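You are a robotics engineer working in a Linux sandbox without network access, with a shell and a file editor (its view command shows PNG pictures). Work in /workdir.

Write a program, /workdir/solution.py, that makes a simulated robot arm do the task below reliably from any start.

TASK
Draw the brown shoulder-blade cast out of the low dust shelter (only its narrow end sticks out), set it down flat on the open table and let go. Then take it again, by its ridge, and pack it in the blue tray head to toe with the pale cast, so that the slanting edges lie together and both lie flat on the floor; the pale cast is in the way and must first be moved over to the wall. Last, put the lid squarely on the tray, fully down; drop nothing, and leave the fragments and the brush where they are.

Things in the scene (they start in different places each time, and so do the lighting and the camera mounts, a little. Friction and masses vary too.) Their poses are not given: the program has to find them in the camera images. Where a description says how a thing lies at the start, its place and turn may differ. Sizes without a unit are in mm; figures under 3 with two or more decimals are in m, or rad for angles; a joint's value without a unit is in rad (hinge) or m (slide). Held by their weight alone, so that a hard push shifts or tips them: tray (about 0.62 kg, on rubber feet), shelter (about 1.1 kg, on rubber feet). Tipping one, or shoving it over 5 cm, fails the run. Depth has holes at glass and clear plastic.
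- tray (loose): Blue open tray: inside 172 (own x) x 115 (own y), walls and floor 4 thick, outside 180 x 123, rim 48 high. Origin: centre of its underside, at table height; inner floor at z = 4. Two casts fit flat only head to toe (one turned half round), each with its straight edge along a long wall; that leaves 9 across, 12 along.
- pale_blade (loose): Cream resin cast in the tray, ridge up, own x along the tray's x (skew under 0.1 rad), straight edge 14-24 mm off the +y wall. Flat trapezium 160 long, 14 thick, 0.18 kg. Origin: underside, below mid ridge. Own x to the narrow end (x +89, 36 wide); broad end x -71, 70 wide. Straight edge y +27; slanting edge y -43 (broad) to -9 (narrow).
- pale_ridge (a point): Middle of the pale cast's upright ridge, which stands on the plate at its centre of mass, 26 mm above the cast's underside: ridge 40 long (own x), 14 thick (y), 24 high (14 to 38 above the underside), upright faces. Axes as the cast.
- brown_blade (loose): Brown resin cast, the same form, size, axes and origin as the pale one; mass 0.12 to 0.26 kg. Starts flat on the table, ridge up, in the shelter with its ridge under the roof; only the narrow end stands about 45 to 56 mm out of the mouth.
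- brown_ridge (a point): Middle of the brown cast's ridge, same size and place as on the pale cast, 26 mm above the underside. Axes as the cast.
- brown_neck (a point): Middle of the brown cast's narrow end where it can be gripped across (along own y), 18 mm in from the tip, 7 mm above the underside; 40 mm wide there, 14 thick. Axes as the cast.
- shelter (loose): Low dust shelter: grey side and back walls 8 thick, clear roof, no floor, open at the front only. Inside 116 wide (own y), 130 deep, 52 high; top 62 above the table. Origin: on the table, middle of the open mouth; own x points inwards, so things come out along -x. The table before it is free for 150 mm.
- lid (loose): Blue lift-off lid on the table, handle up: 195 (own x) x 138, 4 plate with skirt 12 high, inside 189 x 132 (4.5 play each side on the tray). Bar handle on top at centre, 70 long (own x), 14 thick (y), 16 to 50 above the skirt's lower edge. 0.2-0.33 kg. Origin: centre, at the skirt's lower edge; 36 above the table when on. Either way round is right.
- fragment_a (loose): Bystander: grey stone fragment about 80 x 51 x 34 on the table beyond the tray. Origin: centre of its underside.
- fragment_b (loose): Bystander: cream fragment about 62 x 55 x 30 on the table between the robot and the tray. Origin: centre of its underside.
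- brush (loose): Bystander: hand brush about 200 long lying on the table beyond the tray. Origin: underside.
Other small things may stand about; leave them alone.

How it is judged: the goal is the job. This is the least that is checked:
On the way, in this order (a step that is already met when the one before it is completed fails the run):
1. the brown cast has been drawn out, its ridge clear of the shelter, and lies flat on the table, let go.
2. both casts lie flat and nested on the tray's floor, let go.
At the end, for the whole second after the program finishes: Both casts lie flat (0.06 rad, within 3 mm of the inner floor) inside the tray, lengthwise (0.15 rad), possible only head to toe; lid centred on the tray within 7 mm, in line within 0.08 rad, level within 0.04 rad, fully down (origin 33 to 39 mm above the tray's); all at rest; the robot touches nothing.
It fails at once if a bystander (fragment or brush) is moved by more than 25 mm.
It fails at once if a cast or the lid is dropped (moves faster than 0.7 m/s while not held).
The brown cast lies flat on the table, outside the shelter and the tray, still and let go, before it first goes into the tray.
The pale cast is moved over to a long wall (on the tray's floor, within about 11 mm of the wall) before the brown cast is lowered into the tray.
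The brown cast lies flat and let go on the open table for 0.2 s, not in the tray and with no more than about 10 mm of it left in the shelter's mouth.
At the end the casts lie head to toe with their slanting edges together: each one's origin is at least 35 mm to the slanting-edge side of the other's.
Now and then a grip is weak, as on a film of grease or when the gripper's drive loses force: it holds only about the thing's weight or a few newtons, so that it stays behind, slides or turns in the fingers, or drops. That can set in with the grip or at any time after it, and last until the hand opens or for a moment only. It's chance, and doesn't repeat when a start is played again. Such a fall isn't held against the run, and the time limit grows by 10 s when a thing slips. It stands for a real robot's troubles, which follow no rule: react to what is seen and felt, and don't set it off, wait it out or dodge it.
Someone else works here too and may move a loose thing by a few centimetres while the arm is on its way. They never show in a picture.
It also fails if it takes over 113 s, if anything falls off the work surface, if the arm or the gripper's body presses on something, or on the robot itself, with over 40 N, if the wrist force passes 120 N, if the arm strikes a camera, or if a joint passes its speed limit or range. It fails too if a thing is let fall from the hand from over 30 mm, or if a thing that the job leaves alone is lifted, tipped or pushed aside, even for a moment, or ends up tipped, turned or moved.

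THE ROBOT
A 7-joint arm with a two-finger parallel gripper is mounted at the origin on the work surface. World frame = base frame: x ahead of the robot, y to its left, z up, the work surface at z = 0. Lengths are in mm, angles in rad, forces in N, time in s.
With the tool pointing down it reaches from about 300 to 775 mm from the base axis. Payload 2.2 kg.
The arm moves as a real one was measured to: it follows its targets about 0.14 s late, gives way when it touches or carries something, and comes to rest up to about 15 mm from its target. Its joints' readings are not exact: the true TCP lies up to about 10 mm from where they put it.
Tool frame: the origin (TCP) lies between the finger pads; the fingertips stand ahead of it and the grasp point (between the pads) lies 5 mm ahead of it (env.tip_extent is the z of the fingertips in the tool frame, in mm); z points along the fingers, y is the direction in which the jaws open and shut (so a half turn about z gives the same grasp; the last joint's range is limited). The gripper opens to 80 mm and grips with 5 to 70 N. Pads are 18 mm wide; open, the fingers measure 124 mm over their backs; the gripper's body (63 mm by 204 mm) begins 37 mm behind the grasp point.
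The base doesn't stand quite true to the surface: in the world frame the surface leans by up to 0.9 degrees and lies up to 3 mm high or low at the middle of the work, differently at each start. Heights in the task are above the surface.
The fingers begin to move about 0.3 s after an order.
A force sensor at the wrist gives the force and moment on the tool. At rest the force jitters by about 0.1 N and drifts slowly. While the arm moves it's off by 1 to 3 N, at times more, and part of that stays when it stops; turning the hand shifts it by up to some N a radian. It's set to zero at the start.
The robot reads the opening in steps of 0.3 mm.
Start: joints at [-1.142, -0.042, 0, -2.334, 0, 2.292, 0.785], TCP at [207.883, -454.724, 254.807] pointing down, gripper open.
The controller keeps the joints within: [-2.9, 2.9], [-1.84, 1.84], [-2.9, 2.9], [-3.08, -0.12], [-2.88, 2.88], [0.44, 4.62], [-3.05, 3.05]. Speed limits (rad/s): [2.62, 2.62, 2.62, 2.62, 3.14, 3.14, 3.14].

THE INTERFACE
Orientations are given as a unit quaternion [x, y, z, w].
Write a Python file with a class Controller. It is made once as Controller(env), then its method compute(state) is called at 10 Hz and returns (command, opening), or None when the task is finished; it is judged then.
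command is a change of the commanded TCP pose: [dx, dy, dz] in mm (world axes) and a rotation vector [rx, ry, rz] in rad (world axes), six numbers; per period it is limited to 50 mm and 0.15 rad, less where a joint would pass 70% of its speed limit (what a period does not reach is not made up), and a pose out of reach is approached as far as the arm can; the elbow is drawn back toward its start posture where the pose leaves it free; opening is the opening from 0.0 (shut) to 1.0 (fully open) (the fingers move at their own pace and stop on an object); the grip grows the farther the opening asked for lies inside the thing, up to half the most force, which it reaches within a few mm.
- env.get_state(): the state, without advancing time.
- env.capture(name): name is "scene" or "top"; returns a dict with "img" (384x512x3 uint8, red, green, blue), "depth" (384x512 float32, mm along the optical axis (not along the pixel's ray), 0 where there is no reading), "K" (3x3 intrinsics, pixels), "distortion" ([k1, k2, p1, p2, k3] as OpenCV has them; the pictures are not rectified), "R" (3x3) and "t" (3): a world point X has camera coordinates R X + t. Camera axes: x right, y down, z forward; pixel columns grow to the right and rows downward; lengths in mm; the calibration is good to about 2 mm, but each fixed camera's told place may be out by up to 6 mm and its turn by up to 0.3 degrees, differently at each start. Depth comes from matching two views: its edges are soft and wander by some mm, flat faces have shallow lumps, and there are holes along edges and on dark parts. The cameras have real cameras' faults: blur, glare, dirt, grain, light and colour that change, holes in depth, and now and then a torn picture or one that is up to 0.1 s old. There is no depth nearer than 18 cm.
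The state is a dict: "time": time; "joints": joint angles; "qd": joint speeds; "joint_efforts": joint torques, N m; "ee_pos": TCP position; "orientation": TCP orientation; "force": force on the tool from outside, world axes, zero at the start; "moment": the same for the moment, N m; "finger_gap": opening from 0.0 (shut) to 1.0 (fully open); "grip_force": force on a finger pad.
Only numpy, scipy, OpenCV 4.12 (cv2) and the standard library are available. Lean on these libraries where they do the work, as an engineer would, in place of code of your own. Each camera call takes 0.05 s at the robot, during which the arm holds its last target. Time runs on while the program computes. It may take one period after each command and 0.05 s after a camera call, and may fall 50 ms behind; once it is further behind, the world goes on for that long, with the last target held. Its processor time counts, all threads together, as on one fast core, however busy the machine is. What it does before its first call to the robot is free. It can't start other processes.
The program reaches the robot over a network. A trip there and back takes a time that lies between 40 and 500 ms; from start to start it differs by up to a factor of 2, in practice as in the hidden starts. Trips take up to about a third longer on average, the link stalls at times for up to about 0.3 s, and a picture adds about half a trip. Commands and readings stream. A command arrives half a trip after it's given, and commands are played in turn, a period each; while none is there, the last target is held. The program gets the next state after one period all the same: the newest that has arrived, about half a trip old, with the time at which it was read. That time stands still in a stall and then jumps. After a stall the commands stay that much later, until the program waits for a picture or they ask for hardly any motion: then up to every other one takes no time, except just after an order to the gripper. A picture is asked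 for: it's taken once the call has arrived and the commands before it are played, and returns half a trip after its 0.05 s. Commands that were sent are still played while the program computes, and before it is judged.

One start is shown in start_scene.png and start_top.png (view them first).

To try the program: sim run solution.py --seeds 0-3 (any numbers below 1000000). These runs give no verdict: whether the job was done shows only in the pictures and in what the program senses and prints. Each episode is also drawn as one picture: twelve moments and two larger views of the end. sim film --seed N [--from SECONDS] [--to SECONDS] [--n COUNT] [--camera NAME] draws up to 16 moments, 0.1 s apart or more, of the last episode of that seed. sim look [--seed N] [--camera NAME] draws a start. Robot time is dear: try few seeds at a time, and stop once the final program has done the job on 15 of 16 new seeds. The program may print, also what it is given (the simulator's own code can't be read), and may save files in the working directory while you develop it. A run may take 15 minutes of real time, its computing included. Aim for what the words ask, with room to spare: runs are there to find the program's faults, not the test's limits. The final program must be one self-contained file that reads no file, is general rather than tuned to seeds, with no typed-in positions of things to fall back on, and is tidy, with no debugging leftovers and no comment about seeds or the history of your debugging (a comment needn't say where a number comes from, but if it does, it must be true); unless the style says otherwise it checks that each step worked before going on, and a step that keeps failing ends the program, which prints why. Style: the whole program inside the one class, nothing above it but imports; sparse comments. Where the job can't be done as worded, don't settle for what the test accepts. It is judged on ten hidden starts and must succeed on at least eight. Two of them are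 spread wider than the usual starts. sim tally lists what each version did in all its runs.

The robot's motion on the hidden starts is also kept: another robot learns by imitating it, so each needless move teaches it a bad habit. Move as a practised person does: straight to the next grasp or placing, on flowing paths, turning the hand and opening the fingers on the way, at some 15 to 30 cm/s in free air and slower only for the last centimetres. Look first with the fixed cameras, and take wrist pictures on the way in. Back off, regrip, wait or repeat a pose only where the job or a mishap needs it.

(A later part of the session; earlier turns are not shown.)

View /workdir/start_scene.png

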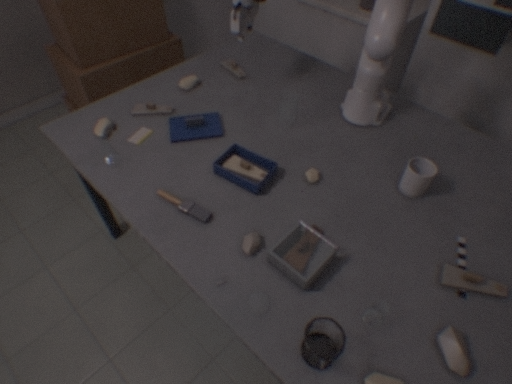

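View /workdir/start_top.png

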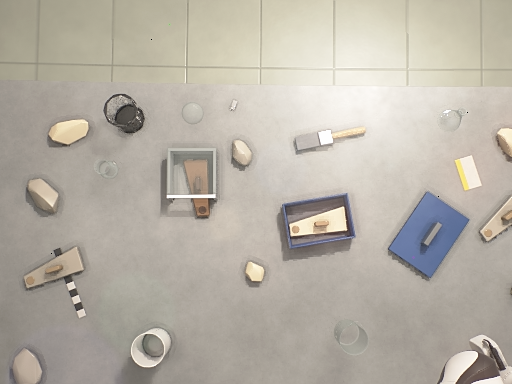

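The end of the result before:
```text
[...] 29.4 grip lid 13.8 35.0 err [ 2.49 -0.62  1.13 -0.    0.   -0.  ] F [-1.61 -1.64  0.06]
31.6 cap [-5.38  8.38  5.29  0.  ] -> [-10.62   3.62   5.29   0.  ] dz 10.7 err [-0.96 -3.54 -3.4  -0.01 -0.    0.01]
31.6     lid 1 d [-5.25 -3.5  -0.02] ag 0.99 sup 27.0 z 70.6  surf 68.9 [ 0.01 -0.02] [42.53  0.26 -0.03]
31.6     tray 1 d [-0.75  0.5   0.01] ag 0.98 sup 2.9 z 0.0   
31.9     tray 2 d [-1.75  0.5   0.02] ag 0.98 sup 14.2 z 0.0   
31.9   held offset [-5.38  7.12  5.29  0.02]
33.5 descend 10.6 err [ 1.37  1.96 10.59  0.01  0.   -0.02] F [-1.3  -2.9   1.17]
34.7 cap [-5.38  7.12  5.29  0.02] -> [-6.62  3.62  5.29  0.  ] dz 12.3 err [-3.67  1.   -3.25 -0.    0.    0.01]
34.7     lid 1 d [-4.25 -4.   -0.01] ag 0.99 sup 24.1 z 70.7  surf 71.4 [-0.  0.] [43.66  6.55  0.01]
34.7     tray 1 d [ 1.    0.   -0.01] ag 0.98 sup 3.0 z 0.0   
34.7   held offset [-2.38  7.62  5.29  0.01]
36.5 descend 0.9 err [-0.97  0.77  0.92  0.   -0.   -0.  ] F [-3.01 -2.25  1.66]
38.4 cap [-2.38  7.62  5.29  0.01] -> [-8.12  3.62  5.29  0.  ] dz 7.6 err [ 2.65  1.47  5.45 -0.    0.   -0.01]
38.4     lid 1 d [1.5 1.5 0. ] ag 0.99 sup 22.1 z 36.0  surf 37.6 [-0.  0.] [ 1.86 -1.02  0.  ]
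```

```bash
cd /workdir; python3 show.py s0 p; python3 show.py s0 l 3 8.5;echo; python3 show.py s0 l 26 37
```

View /workdir/pics/a.png

View /workdir/pics/film_34_0.png

```text
3.3 [ 541.4 -288.5   65.3] [-1.4 -1.3 13.4 -0.5  0.5  0.1] trim [ 0.5 -2.2 -0.3] F [-1.6 -0.7 -0.3] 64 64.1 0
3.4 [ 542.4 -288.2   57.4] [-2.4 -1.5 21.3 -0.5  0.5  0.1] trim [ 0.2 -2.2 -0.3] F [-1.8 -0.6 -0.1] 64 64.1 0
3.5 [ 542.4 -288.2   49.5] [-2.9 -1.7 28.3 -0.4  0.3  0.1] trim [ 0.2 -2.  -0.3] F [-1.4 -0.3 -0.4] 64 64.1 0
3.6 [ 542.4 -288.2   41.6] [-3.6 -2.  32.8 -0.2 -0.1 -0.2] trim [ 0.6 -1.8 -0.3] F [-2.2 -1.1 -0.8] 64 64.1 0
3.7 [ 542.4 -288.2   31.9] [-3.4 -1.2 36.3  0.  -0.5 -0.4] trim [ 1.1 -1.8 -0.3] F [-1.7 -0.7  0. ] 64 64.1 0
3.8 [ 542.4 -288.2   24.3] [-2.7  0.  35.7  0.2 -0.6 -0.5] trim [ 1.7 -1.9 -0.3] F [-1.1 -0.8  0.3] 64 64.1 0
3.9 [ 542.4 -288.2   18.6] [-2.1  1.2 32.6  0.2 -0.5 -0.2] trim [ 1.8 -2.3 -0.3] F [-2.3  0.3 -0.8] 64 64.1 0
4.0 [ 542.4 -288.2   14.6] [-1.8  1.3 27.6  0.2 -0.3  0.1] trim [ 1.9 -2.5 -0.3] F [-2.1 -0.2  0.3] 64 64.1 0
4.1 [ 542.4 -288.2   12.4] [-1.5  0.9 20.8  0.2 -0.1  0.3] trim [ 2.1 -2.5 -0.3] F [-1.4 -2.3 -0.5] 64 64.1 0
4.2 [ 542.4 -288.2   10.2] [-1.6 -0.2 14.8  0.4 -0.1  0.4] trim [ 2.5 -2.3 -0.3] F [-1.6 -1.5 -0. ] 64 64.1 0
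4.3 [ 542.4 -288.2    8. ] [-1.6 -1.5 10.2  0.9 -0.3  0. ] trim [ 2.8 -1.7 -0.3] F [-2.2 -0.8 -0.6] 64 64.1 0
4.4 [ 542.4 -288.2    5.8] [-1.1 -1.9  7.8  1.2 -0.5 -0.4] trim [ 2.8 -1.4 -0.3] F [-2.  -0.5 -0.6] 64 64.1 0
4.5 [ 542.4 -288.2    3.6] [ 0.1 -1.1  7.4  1.  -0.4 -0.3] trim [ 2.6 -1.4 -0.3] F [-1.4 -0.2 -0.4] 64 64.1 0
4.6 [ 542.4 -288.2    1.4] [ 0.7 -1.   8.   0.3 -0.2  0. ] trim [ 2.4 -1.4 -0.3] F [-1.6 -0.5 -0.3] 64 64.1 0
4.7 [ 542.4 -288.2   -0.8] [ 0.9 -1.1  8.9 -0.1  0.   0.2] trim [ 2.3 -1.2 -0.3] F [-1.5 -0.8  0.2] 64 64.1 0
4.8 [ 542.4 -288.2    9.4] [ 1.1 -1.1 -2.5 -0.4  0.2  0.3] trim [ 2.2 -0.9 -0.3] F [-5.4  1.4  6.9] 0 64.1 4
4.9 [ 542.4 -288.2    9.4] [ 1.2 -1.1 -2.5 -0.6  0.3  0.4] trim [ 2.  -0.8 -0.3] F [-4.2  0.8  5.1] 0 64.1 3
5.0 [ 542.4 -288.2    9.4] [ 1.2 -1.1 -2.5 -0.6  0.3  0.4] trim [ 1.7 -0.7 -0.3] F [-5.2  0.9  6.7] 0 64.1 4
5.1 [ 542.4 -288.2    9.4] [ 1.4 -1.2 -1.9 -0.7  0.4  0.4] trim [ 1.5 -0.5 -0.3] F [-2.6 -0.8 -0.6] 0 64.1 0
5.2 [ 542.4 -288.2    9.4] [ 2.1 -1.1 -0.8 -0.4  0.6  0.4] trim [ 0.9 -0.3 -0.3] F [-1.6 -1.1 -0.1] 0 64.1 0
5.3 [ 542.4 -288.2    9.4] [ 2.7 -0.8 -0.2 -0.2  0.7  0.3] trim [ 0.9 -0.3 -0.3] F [-1.6 -0.6 -0.6] 0 62.4 0
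5.4 [ 542.4 -288.2    9.4] [ 2.8 -0.6 -0.2 -0.1  0.6  0.1] trim [ 0.9 -0.3 -0.3] F [-1.7 -0.6 -0.4] 0 54.1 0
5.5 [ 542.4 -288.2    9.4] [ 2.7 -0.6 -0.4 -0.   0.5  0. ] trim [ 0.9 -0.3 -0.3] F [-1.7 -0.1  0.1] 0 44.3 1
5.6 [ 542.4 -288.2    9.4] [ 2.7 -0.5 -0.4 -0.   0.4 -0. ] trim [ 0.9 -0.3 -0.3] F [-1.8 -0.6 -0.1] 0 40.0 35
5.7 [ 540.3 -288.4    9.9] [ 4.8 -0.4 -1.  -0.   0.4 -0. ] trim [-0.1 -0.2 -0.2] F [-1.6 -0.7 -0.1] 0 40.0 35
5.8 [ 534.5 -288.9   11.4] [10.6  0.2 -2.5 -0.   0.4 -0. ] trim [-0.7 -0.2 -0.2] F [-1.6 -0.6 -0.4] 0 40.0 35
5.9 [ 525.6 -289.7   13.4] [19.5  0.9 -4.5 -0.   0.4 -0. ] trim [-1.  -0.1 -0.2] F [-1.4 -0.5 -0.4] 0 40.0 35
6.0 [ 514.3 -290.7   13.4] [30.4  1.9 -4.5 -0.   0.5  0.1] trim [-1.1 -0.1 -0.2] F [-0.8 -0.4 -0.3] 0 40.0 35
6.1 [ 501.3 -291.8   13.4] [41.2  2.7 -4.5 -0.   0.4  0.1] trim [-0.9  0.1 -0.1] F [-1.2 -0.8 -1. ] 0 40.0 35
6.2 [ 487.3 -293.1   13.4] [50.5  3.9 -4.5 -0.   0.4  0.2] trim [-0.8  0.2  0.4] F [-1.4 -1.3 -1.4] 0 40.0 35
6.3 [ 473.  -294.4   13.4] [57.1  5.1 -4.5  0.1  0.3  0.2] trim [-0.7  0.1  0.4] F [-1.4 -0.9 -0.6] 0 40.0 35
6.4 [ 459.  -295.6   13.4] [60.3  5.  -4.6  0.1  0.2  0.1] trim [-0.6  0.1  0.3] F [-1.4 -0.5 -1.7] 0 40.0 35
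6.5 [ 446.1 -296.7   13.4] [60.   3.6 -4.7  0.1 -0.  -0. ] trim [-0.6  0.1  0.3] F [-2.3 -1.6 -1.2] 0 40.0 35
6.6 [ 434.8 -297.7   13.4] [56.6  2.  -4.7 -0.  -0.2 -0.1] trim [-0.5  0.1  0.3] F [-1.5 -0.7 -1.5] 0 40.0 35
6.7 [ 425.9 -298.5   13. ] [50.6  0.8 -4.3 -0.1 -0.3 -0. ] trim [-0.5  0.1  0.2] F [-1.8 -1.3 -1.2] 0 40.0 35
6.8 [ 420.1 -299.    11.5] [42.1 -0.1 -2.6 -0.1 -0.2  0. ] trim [-0.4  0.1  0.2] F [-0.8 -1.3 -1.2] 0 40.0 35
6.9 [ 418.  -299.2   11. ] [30.8 -0.8 -1.9 -0.1 -0.2  0.1] trim [-0.5  1.6  2.1] F [-1.7 -0.5 -0.7] 0 40.0 35
7.0 [ 418.  -299.2    8.8] [19.1 -1.5  0.5 -0.  -0.2  0.1] trim [-0.5  2.2  2.1] F [-1.1 -1.5 -1.3] 0 40.0 35
7.1 [ 418.  -299.2    6.6] [ 9.7 -1.7  2.8 -0.  -0.3  0.1] trim [-0.5  2.3  2.1] F [-2.3 -0.4 -0.5] 0 40.0 35
7.2 [ 418.  -299.2    4.4] [ 3.4 -1.3  4.8 -0.  -0.3  0.1] trim [-0.7  2.1  2.1] F [-1.8  0.1 -1.8] 0 40.0 35
7.3 [ 418.  -299.2    3.4] [ 0.9 -0.3  5.2 -0.  -0.4  0.1] trim [-0.8  2.1  2.1] F [-1.2 -0.7 -1.6] 0 40.0 35
7.4 [ 418.  -299.2    3.4] [ 0.3  0.4  4.7 -0.  -0.4  0.1] trim [-0.8  2.1  2.1] F [-1.6 -0.8 -0.8] 0 40.0 35
7.5 [ 418.  -299.2    3.4] [ 0.4  0.3  4.7  0.  -0.4  0. ] trim [-0.8  2.1  2.1] F [-1.7 -0.3  0.2] 0 40.0 35
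7.6 [ 418.  -299.2    3.4] [ 0.6  0.1  4.7  0.2 -0.2 -0.1] trim [-0.9  2.1  2.1] F [-1.9 -0.2  1. ] 0 40.0 35
7.7 [ 418.  -299.2    3.4] [ 0.7 -0.   4.7  0.2 -0.2 -0.2] trim [-0.9  2.1  2.1] F [-1.8 -0.   1.1] 58 40.0 35
7.8 [ 418.  -299.2    3.4] [ 0.7 -0.   4.7  0.2 -0.2 -0.2] trim [-0.9  2.1  2.1] F [-1.9 -0.1  1. ] 58 40.0 35
8.2 [ 418.  -299.2    3.4] [ 0.7 -0.   4.6  0.2 -0.2 -0.2] trim [-0.9  2.1  2.1] F [-1.2 -0.4 -0.2] 58 41.1 0
8.3 [ 418.  -299.2    7.5] [ 0.6  0.1  0.1  0.2 -0.2 -0.2] trim [-1.1  2.1  0.3] F [-1.5 -1.1  0.1] 58 49.2 0
8.4 [ 418.  -299.2   18.1] [  0.5   0.3 -11.1   0.2  -0.2  -0.1] trim [-1.1  2.1 -0.4] F [-1.6 -0.7 -0. ] 58 56.5 0

26.1 [630.  277.9  81.3] [-55.4 -95.4   8.   31.1   0.7  -0.3] trim [1.7 0.3 0.3] F [-2.8 -2.8  1.4] 44 44.1 0
26.2 [638.5 293.6  81.3] [-50.7 -85.3   7.4  27.8   0.6  -0. ] trim [1.5 0.3 0.3] F [-1.4 -1.8 -1.9] 44 44.1 0
26.3 [644.1 304.   81.3] [-43.3 -71.    6.7  23.    0.4   0.1] trim [1.3 0.2 0.2] F [-2.2 -0.7 -0.5] 44 44.1 0
26.4 [646.2 307.9  81.3] [-33.3 -52.2   5.8  16.8   0.2   0.2] trim [1.2 0.2 0.2] F [-1.5 -3.   0.5] 44 44.1 0
26.5 [646.2 307.9  81.3] [-22.7 -32.5   4.8  10.4   0.    0.2] trim [1.1 0.2 0.2] F [-0.9 -1.1  0.4] 44 44.1 0
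26.6 [644.8 309.8  77.3] [-0.1 -2.5  2.7  0.1 -0.   0. ] trim [1.3 0.1 0.2] F [-1.1 -1.4 -0.5] 44 44.1 0
26.9 [642.3 313.3  73.3] [ 3.2 -6.5  6.5 -0.9 -0.  -0. ] trim [1.3 0.1 0.2] F [-1.9 -0.9 -0.5] 44 44.1 0
26.9 [641.  315.1  69.3] [ 4.5 -8.3 10.5 -1.3 -0.  -0. ] trim [1.3 0.1 0.2] F [-1.9 -0.9 -0.5] 44 44.1 0
27.2 [641.  315.1  65.3] [ 5.6 -9.2 15.2 -1.5  0.  -0.2] trim [1.2 0.9 0.2] F [-1.8 -1.1 -0.2] 44 44.1 0
27.3 [641.  315.1  61.3] [ 5.6 -9.2 19.3 -1.5  0.  -0.2] trim [1.2 1.3 0.2] F [-1.6 -0.8 -0.3] 44 44.1 0
27.4 [641.  315.1  51.9] [ 5.4 -9.1 28.3 -1.5 -0.  -0.2] trim [1.2 1.5 0.2] F [-1.7 -1.2 -0.1] 44 44.1 0
27.5 [641.  315.1  44.5] [ 4.3 -7.6 33.5 -1.2 -0.2 -0.2] trim [1.2 1.5 0.2] F [-1.8 -1.3  0.6] 44 44.1 0
27.6 [641.  315.1  38.8] [ 2.1 -4.1 35.2 -0.6 -0.3 -0.2] trim [1.2 1.5 0.2] F [-1.9 -1.  -0.2] 44 44.1 0
27.7 [641.  315.1  35. ] [ 0.1 -0.7 34.2 -0.1 -0.3 -0.2] trim [1.2 1.5 0.2] F [-1.9 -0.5  0.1] 44 44.1 0
27.8 [641.  315.1  33.3] [-1.2  1.2 31.3  0.3 -0.3 -0.2] trim [1.6 1.1 0.2] F [-2.2 -0.6  0.3] 44 44.1 0
27.9 [641.  315.1  33.3] [-1.6  1.3 26.3  0.3 -0.2 -0.2] trim [2.  0.8 0.2] F [-1.9 -1.3  0.5] 44 44.1 0
28.0 [641.  315.1  33.3] [-2.   1.  19.6  0.3 -0.2 -0.2] trim [2.4 0.8 0.2] F [-1.6 -1.5  0. ] 44 44.1 0
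28.1 [641.  315.1  33.3] [-2.4  0.6 12.1  0.3 -0.2 -0.3] trim [2.8 0.8 0.2] F [-1.5 -1.5  0.4] 44 44.1 0
28.2 [641.  315.1  33.3] [-2.4  0.2  5.4  0.3 -0.3 -0.3] trim [3.2 0.8 0.2] F [-1.3 -1.1 -0.8] 0 44.1 0
28.3 [641.  315.1  33.3] [-2.1 -0.2  0.6  0.2 -0.3 -0.3] trim [3.5 0.8 0.2] F [-2.7 -1.1 -0.5] 0 44.1 0
28.4 [641.  315.1  33.3] [-1.4 -0.7 -1.6  0.1 -0.4 -0.3] trim [3.5 1.  0.8] F [-1.9 -1.   0. ] 0 44.1 0
28.4 [641.  315.1  33.3] [-0.4 -1.  -1.7 -0.  -0.2 -0.3] trim [3.5 1.3 1.1] F [-2.1 -1.1 -0.3] 0 44.1 0
28.6 [641.  315.1  33.3] [ 0.8 -1.2 -0.8 -0.1 -0.  -0.3] trim [3.1 1.5 1.1] F [-1.9 -1.5 -0.3] 0 44.1 0
28.7 [641.  315.1  33.3] [ 1.8 -1.4  0.  -0.2  0.2 -0.3] trim [2.6 1.7 0.8] F [-1.4 -1.   0.2] 0 44.1 0
28.8 [641.  315.1  33.3] [ 2.4 -1.5  0.4 -0.2  0.3 -0.3] trim [2.1 1.9 0.7] F [-1.7 -0.7  0. ] 0 44.1 0
28.9 [641.  315.1  33.3] [ 2.7 -1.6  0.7 -0.3  0.3 -0.3] trim [2.1 1.9 0.7] F [-1.9 -0.7 -0.2] 0 42.4 0
29.0 [641.  315.1  33.3] [ 2.8 -1.5  1.  -0.3  0.3 -0.3] trim [2.1 1.9 0.7] F [-1.9 -0.8  0. ] 0 34.1 0
29.1 [641.  315.1  33.3] [ 2.9 -1.4  1.1 -0.3  0.3 -0.3] trim [2.1 1.9 0.7] F [-1.9 -0.9 -0. ] 0 24.3 0
29.2 [641.  315.1  33.3] [ 2.7 -1.   1.1 -0.2  0.3 -0.3] trim [2.1 1.9 0.7] F [-1.6 -1.3  0.1] 0 14.3 0
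29.3 [641.  315.1  33.3] [ 2.5 -0.6  1.1 -0.2  0.3 -0.2] trim [2.1 1.9 0.7] F [-1.7 -1.5  0.1] 0 13.8 35
29.4 [641.  315.1  37.4] [ 2.5 -0.6 -2.9 -0.2  0.3 -0.2] trim [1.1 2.1 0.4] F [-1.6 -1.6  0.1] 0 13.8 35
29.5 [641.  315.1  47.9] [  2.5  -0.6 -13.5  -0.2   0.3  -0.2] trim [0.5 2.2 0.2] F [-1.6 -1.5 -0. ] 0 13.8 35
29.6 [641.  315.1  62.3] [  2.5  -0.6 -27.8  -0.2   0.3  -0.2] trim [0.2 2.2 0.3] F [-1.7 -1.6 -0. ] 0 13.8 35
29.7 [640.9 315.1  78. ] [  2.5  -0.6 -43.5  -0.2   0.3  -0.2] trim [0.1 2.2 0.3] F [-1.6 -1.7 -0.1] 0 13.8 35
29.8 [637.8 310.7  92.4] [  5.6   3.9 -57.8  -1.9   0.3  -0.2] trim [-0.4  2.3  0.3] F [-1.7 -0.9 -1.6] 0 13.8 35
29.9 [630.3 300.3 103. ] [ 12.3  14.7 -67.2  -5.9  -0.   -0.1] trim [-0.4  2.   0.3] F [-1.9 -0.7 -3.7] 0 13.8 35
30.0 [619.4 285.  107.3] [ 23.1  30.6 -66.  -11.8  -0.3  -0. ] trim [-0.3  1.8  0.3] F [-1.7 -0.3 -4.3] 0 13.8 35
30.1 [605.7 265.9 107.3] [ 37.7  50.4 -54.1 -19.2  -0.3   0. ] trim [-0.3  1.7  0.2] F [-2.2 -1.5 -3.5] 0 13.8 35
30.1 [590.2 244.1 107.3] [ 53.7  72.6 -39.2 -27.2  -0.2   0. ] trim [-0.3  1.5  0.2] F [-2.6 -1.1 -2.6] 0 13.8 35
30.1 [573.6 220.9 107.3] [ 70.3  95.9 -39.2 -36.3  -0.2   0. ] trim [-0.3  1.5  0.2] F [-2.6 -1.1 -2.6] 0 13.8 35
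30.4 [556.7 197.3 107.3] [ 80.8 108.8 -10.  -38.4   0.5  -0.3] trim [-0.3  1.3  0.2] F [-1.1 -0.3 -3. ] 0 13.8 35
30.5 [540.4 174.5 107.3] [ 88.8 116.2  -4.5 -41.5   0.2  -0.4] trim [-0.2  1.2  0.2] F [-1.  -1.2 -2.6] 0 13.8 35
30.6 [525.5 153.6 107.3] [ 92.7 116.5  -4.4 -42.6  -0.   -0.4] trim [-0.2  1.1  0.2] F [-1.5 -1.8 -1.5] 0 13.8 35
30.7 [512.7 135.7 107.3] [ 91.7 110.6  -6.9 -41.5  -0.3  -0.2] trim [-0.2  1.   0.1] F [-2.1 -1.6 -2.5] 0 13.8 35
30.8 [502.9 122.  107.3] [ 85.6  99.3  -9.2 -38.1  -0.5   0.2] trim [-0.2  0.9  0.1] F [-2.2 -0.6 -2.9] 0 13.8 35
30.9 [496.8 113.5 107.3] [ 74.4  82.9 -10.1 -32.5  -0.6   0.5] trim [-0.1  0.8  0.1] F [-2.9 -0.7 -2.7] 0 13.8 35
31.0 [495.3 111.4 107.3] [ 58.3  61.5  -9.7 -24.7  -0.5   0.8] trim [-0.1  0.7  0.1] F [-2.9 -2.7 -0.7] 0 13.8 35
31.1 [495.3 111.4 107.3] [ 41.3  40.   -8.5 -16.8  -0.5   0.9] trim [-0.1  0.6  0.1] F [-2.3 -2.5 -2.9] 0 13.8 35
31.2 [494.  107.6 105.1] [-0.2  2.6 -1.1 -0.5 -0.4  0.7] trim [0.4 1.  0.1] F [-2.5 -2.1 -3.1] 0 13.8 35
32.0 [490.9  98.4 102.8] [ 2.9 11.8  1.1 -1.3 -0.4  0.7] trim [0.7 1.2 0.1] F [-1.4 -2.2 -2.6] 0 13.8 35
32.1 [487.   86.8 100.6] [ 6.8 23.4  3.4 -2.2 -0.4  0.7] trim [0.7 0.5 0.1] F [-1.4 -2.2 -2.5] 0 13.8 35
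32.2 [483.4  75.9  98.4] [10.4 33.9  5.3 -3.  -0.3  0.5] trim [0.7 0.2 0.1] F [-1.  -1.6 -2.9] 0 13.8 35
32.4 [481.   68.8  96.1] [12.1 38.1  6.1 -3.1 -0.1  0.3] trim [0.7 0.2 0.1] F [-1.6 -1.5 -2.8] 0 13.8 35
32.5 [480.6  67.5  93.9] [10.7 31.8  5.5 -2.3 -0.   0.2] trim [0.7 0.2 0.1] F [-1.9 -1.  -2.2] 0 13.8 35
32.5 [480.6  67.5  91.6] [ 8.  20.   4.1 -1.5  0.   0.3] trim [0.1 0.1 0.1] F [-1.7 -1.7 -2.4] 0 13.8 35
32.6 [480.6  67.5  89.4] [ 5.   7.5  3.  -0.8 -0.   0.4] trim [-0.7  0.1  0.1] F [-1.2 -3.5 -2.6] 0 13.8 35
32.8 [480.6  67.5  84.6] [ 2.3 -1.3  5.  -0.5 -0.2  0.5] trim [-0.9  0.6  0.1] F [-1.2 -3.2 -2. ] 0 13.8 35
32.9 [480.6  67.5  82.4] [ 0.2 -4.1  5.4 -0.4 -0.3  0.6] trim [-0.4  2.1  0.1] F [-2.  -2.8 -2.9] 0 13.8 35
33.0 [480.6  67.5  80.2] [-1.1 -4.   6.4 -0.4 -0.2  0.5] trim [0.2 2.9 0.1] F [-1.5 -2.4 -2.7] 0 13.8 35
33.0 [480.6  67.5  78. ] [-2.1 -3.1  7.1 -0.2 -0.1  0.3] trim [0.6 2.9 0.1] F [-1.4 -2.2 -2.3] 0 13.8 35
33.1 [480.6  67.5  75.8] [-2.5 -1.   6.9  0.2 -0.1  0.2] trim [0.9 2.4 0.1] F [-1.2 -1.8 -1.8] 0 13.8 35
33.2 [480.6  67.5  73.6] [-1.2  0.8  8.4  0.6  0.1 -0.6] trim [0.9 2.1 0.1] F [-0.6 -2.4 -0.5] 0 13.8 35
33.4 [480.6  67.5  71.4] [-0.6  1.6 10.1  0.8  0.2 -0.9] trim [0.9 1.8 0.1] F [-0.8 -2.8  0.8] 0 13.8 35
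33.5 [480.6  67.5  69.2] [ 0.3  1.8 11.7  0.8  0.4 -1.2] trim [0.8 1.6 0.1] F [-1.3 -2.2  0.8] 0 13.8 35
33.5 [480.6  67.5  83.7] [ 1.4  2.  -3.8  0.8  0.5 -1.5] trim [0.4 1.2 0.1] F [-1.3 -2.9  1.2] 0 13.8 35
33.6 [480.6  67.5  92.3] [  1.7   1.8 -14.8   0.7   0.5  -1.3] trim [-0.   1.   0.1] F [ 1.5 -2.8 -1.9] 0 13.8 35
33.8 [481.   69.2 101.4] [  1.2  -0.4 -27.9   0.5   0.4  -0.9] trim [-0.2  0.9  0.1] F [ 1.3 -2.9 -3.3] 0 13.8 35
33.9 [483.2  76.9 107. ] [ -1.2  -8.6 -34.5   0.3   0.3  -0.6] trim [-0.3  0.9  0.1] F [ 1.5 -3.1 -3.2] 0 13.8 35
34.0 [486.4  88.1 107.3] [ -4.8 -20.3 -30.9  -0.    0.1  -0.1] trim [-0.4  0.9  0.1] F [ 0.8 -3.2 -3.2] 0 13.8 35
34.0 [489.6  99.6 107.3] [ -8.1 -31.9 -22.9  -0.2   0.    0.3] trim [-0.5  0.9  0.1] F [-1.  -2.4 -3. ] 0 13.8 35
34.1 [492.1 108.2 107.3] [-10.6 -39.2 -13.3  -0.2  -0.2   0.7] trim [-0.6  0.5  0.1] F [-1.3 -3.5 -2.2] 0 13.8 35
34.2 [492.8 110.8 107.3] [ -9.1 -35.4  -5.8   0.   -0.2   0.7] trim [-1.  -0.1  0.1] F [-2.  -4.  -1.5] 0 13.8 35
34.4 [492.8 110.8 107.3] [ -6.9 -24.   -3.    0.3  -0.2   0.7] trim [-0.8  0.4  0.1] F [-0.6 -2.7 -2.3] 0 13.8 35
34.5 [492.1 107.  105. ] [-2.9  4.9 -1.   0.1  0.   0.7] trim [0.7 0.1 0.1] F [-1.9 -1.7 -2.6] 0 13.8 35
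34.9 [490.3  97.5 102.7] [-1.1 14.3  0.7  0.6 -0.   0.8] trim [ 1.5 -0.1  0.1] F [-1.6 -2.3 -2.6] 0 13.8 35
35.0 [488.   85.8 100.4] [ 1.2 26.   3.   1.2 -0.   0.8] trim [ 1.9 -0.9  0.1] F [-1.3 -2.3 -2.6] 0 13.8 35
35.1 [485.9  75.1  98.2] [ 3.4 36.1  5.1  1.7 -0.   0.8] trim [ 1.9 -1.3  0.1] F [-1.1 -1.9 -2.4] 0 13.8 35
35.2 [484.7  68.7  95.9] [ 5.5 38.5  6.6  1.8 -0.   0.5] trim [ 2.  -1.3  0.1] F [-1.5 -0.7 -2.3] 0 13.8 35
35.3 [484.6  68.   93.6] [ 5.6 30.   7.1  1.2  0.   0.3] trim [ 2.  -1.1  0.1] F [-3.  -1.6 -0.6] 0 13.8 35
35.4 [484.6  68.   91.3] [ 4.8 16.9  6.7  0.5 -0.1  0.1] trim [ 1.4 -1.1  0.1] F [-1.7 -2.  -3.2] 0 13.8 35
35.5 [484.6  68.   85.9] [ 3.2  4.   9.4 -0.1 -0.2  0. ] trim [ 0.6 -1.3  0.1] F [-1.9 -3.4 -2. ] 0 13.8 35
35.6 [484.6  68.   83.7] [ 1.3 -3.8  9.3 -0.3 -0.4  0.1] trim [0.6 0.3 0.1] F [-1.8 -3.3 -2.8] 0 13.8 35
35.7 [484.6  68.   81.5] [-0.1 -4.9  9.1 -0.2 -0.4  0.2] trim [1.2 1.7 0.1] F [-1.9 -2.3 -2.6] 0 13.8 35
35.8 [484.6  68.   79.3] [-1.  -4.   8.4 -0.  -0.4  0.1] trim [1.6 2.1 0.1] F [-1.4 -2.2 -2.6] 0 13.8 35
35.9 [484.6  68.   77.1] [-1.6 -2.6  6.9  0.3 -0.4  0.1] trim [1.7 1.9 0.1] F [-1.4 -2.4 -2.1] 0 13.8 35
36.0 [484.6  68.   74.9] [-2.  -0.9  5.6  0.5 -0.4  0.1] trim [2.  1.7 0.1] F [-1.3 -2.2 -2.1] 0 13.8 35
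36.1 [484.6  68.   72.7] [-2.2  0.4  5.1  0.5 -0.3  0.1] trim [2.5 1.7 0.1] F [-1.4 -2.1 -2.5] 0 13.8 35
36.2 [484.6  68.   70.5] [-2.   0.6  5.3  0.4 -0.3  0. ] trim [2.8 1.7 0.1] F [-1.7 -2.2 -2.6] 0 13.8 35
36.3 [484.6  68.   68.3] [-1.8  0.7  5.7  0.2 -0.2  0. ] trim [3.  1.6 0.1] F [-1.5 -2.3 -2.9] 0 13.8 35
36.4 [484.6  68.   66.1] [-1.5  0.7  6.2  0.1 -0.1  0. ] trim [3.1 1.5 0.1] F [-2.  -2.1 -2.8] 0 13.8 35
36.5 [484.6  68.   70.2] [-1.   0.8  0.   0.  -0.1 -0. ] trim [3.1 1.5 0.1] F [-3.  -2.3  1.7] 44 13.8 35
36.6 [484.6  68.   70.2] [ 0.5  1.  -0.   0.   0.1 -0.4] trim [3.1 1.5 0.1] F [-1.9 -1.9  0. ] 44 13.8 35
36.7 [484.6  68.   70.2] [ 1.3  1.1 -0.3  0.   0.2 -0.6] trim [3.1 1.5 0.1] F [-2.4 -2.1  1.4] 44 13.8 35
36.8 [484.6  68.   70.2] [ 1.5  1.1 -0.2  0.   0.2 -0.7] trim [3.1 1.5 0.1] F [-2.2 -2.3 -0.1] 44 13.8 35
36.9 [484.6  68.   70.2] [ 1.5  1.1 -0.2  0.   0.2 -0.7] trim [3.1 1.5 0.1] F [-2.  -2.3 -0.2] 44 13.8 35
37.0 [484.6  68.   70.2] [ 1.5  1.1 -0.1  0.   0.2 -0.7] trim [3.1 1.5 0.1] F [-1.7 -2.1  0.1] 44 15.4 0
```

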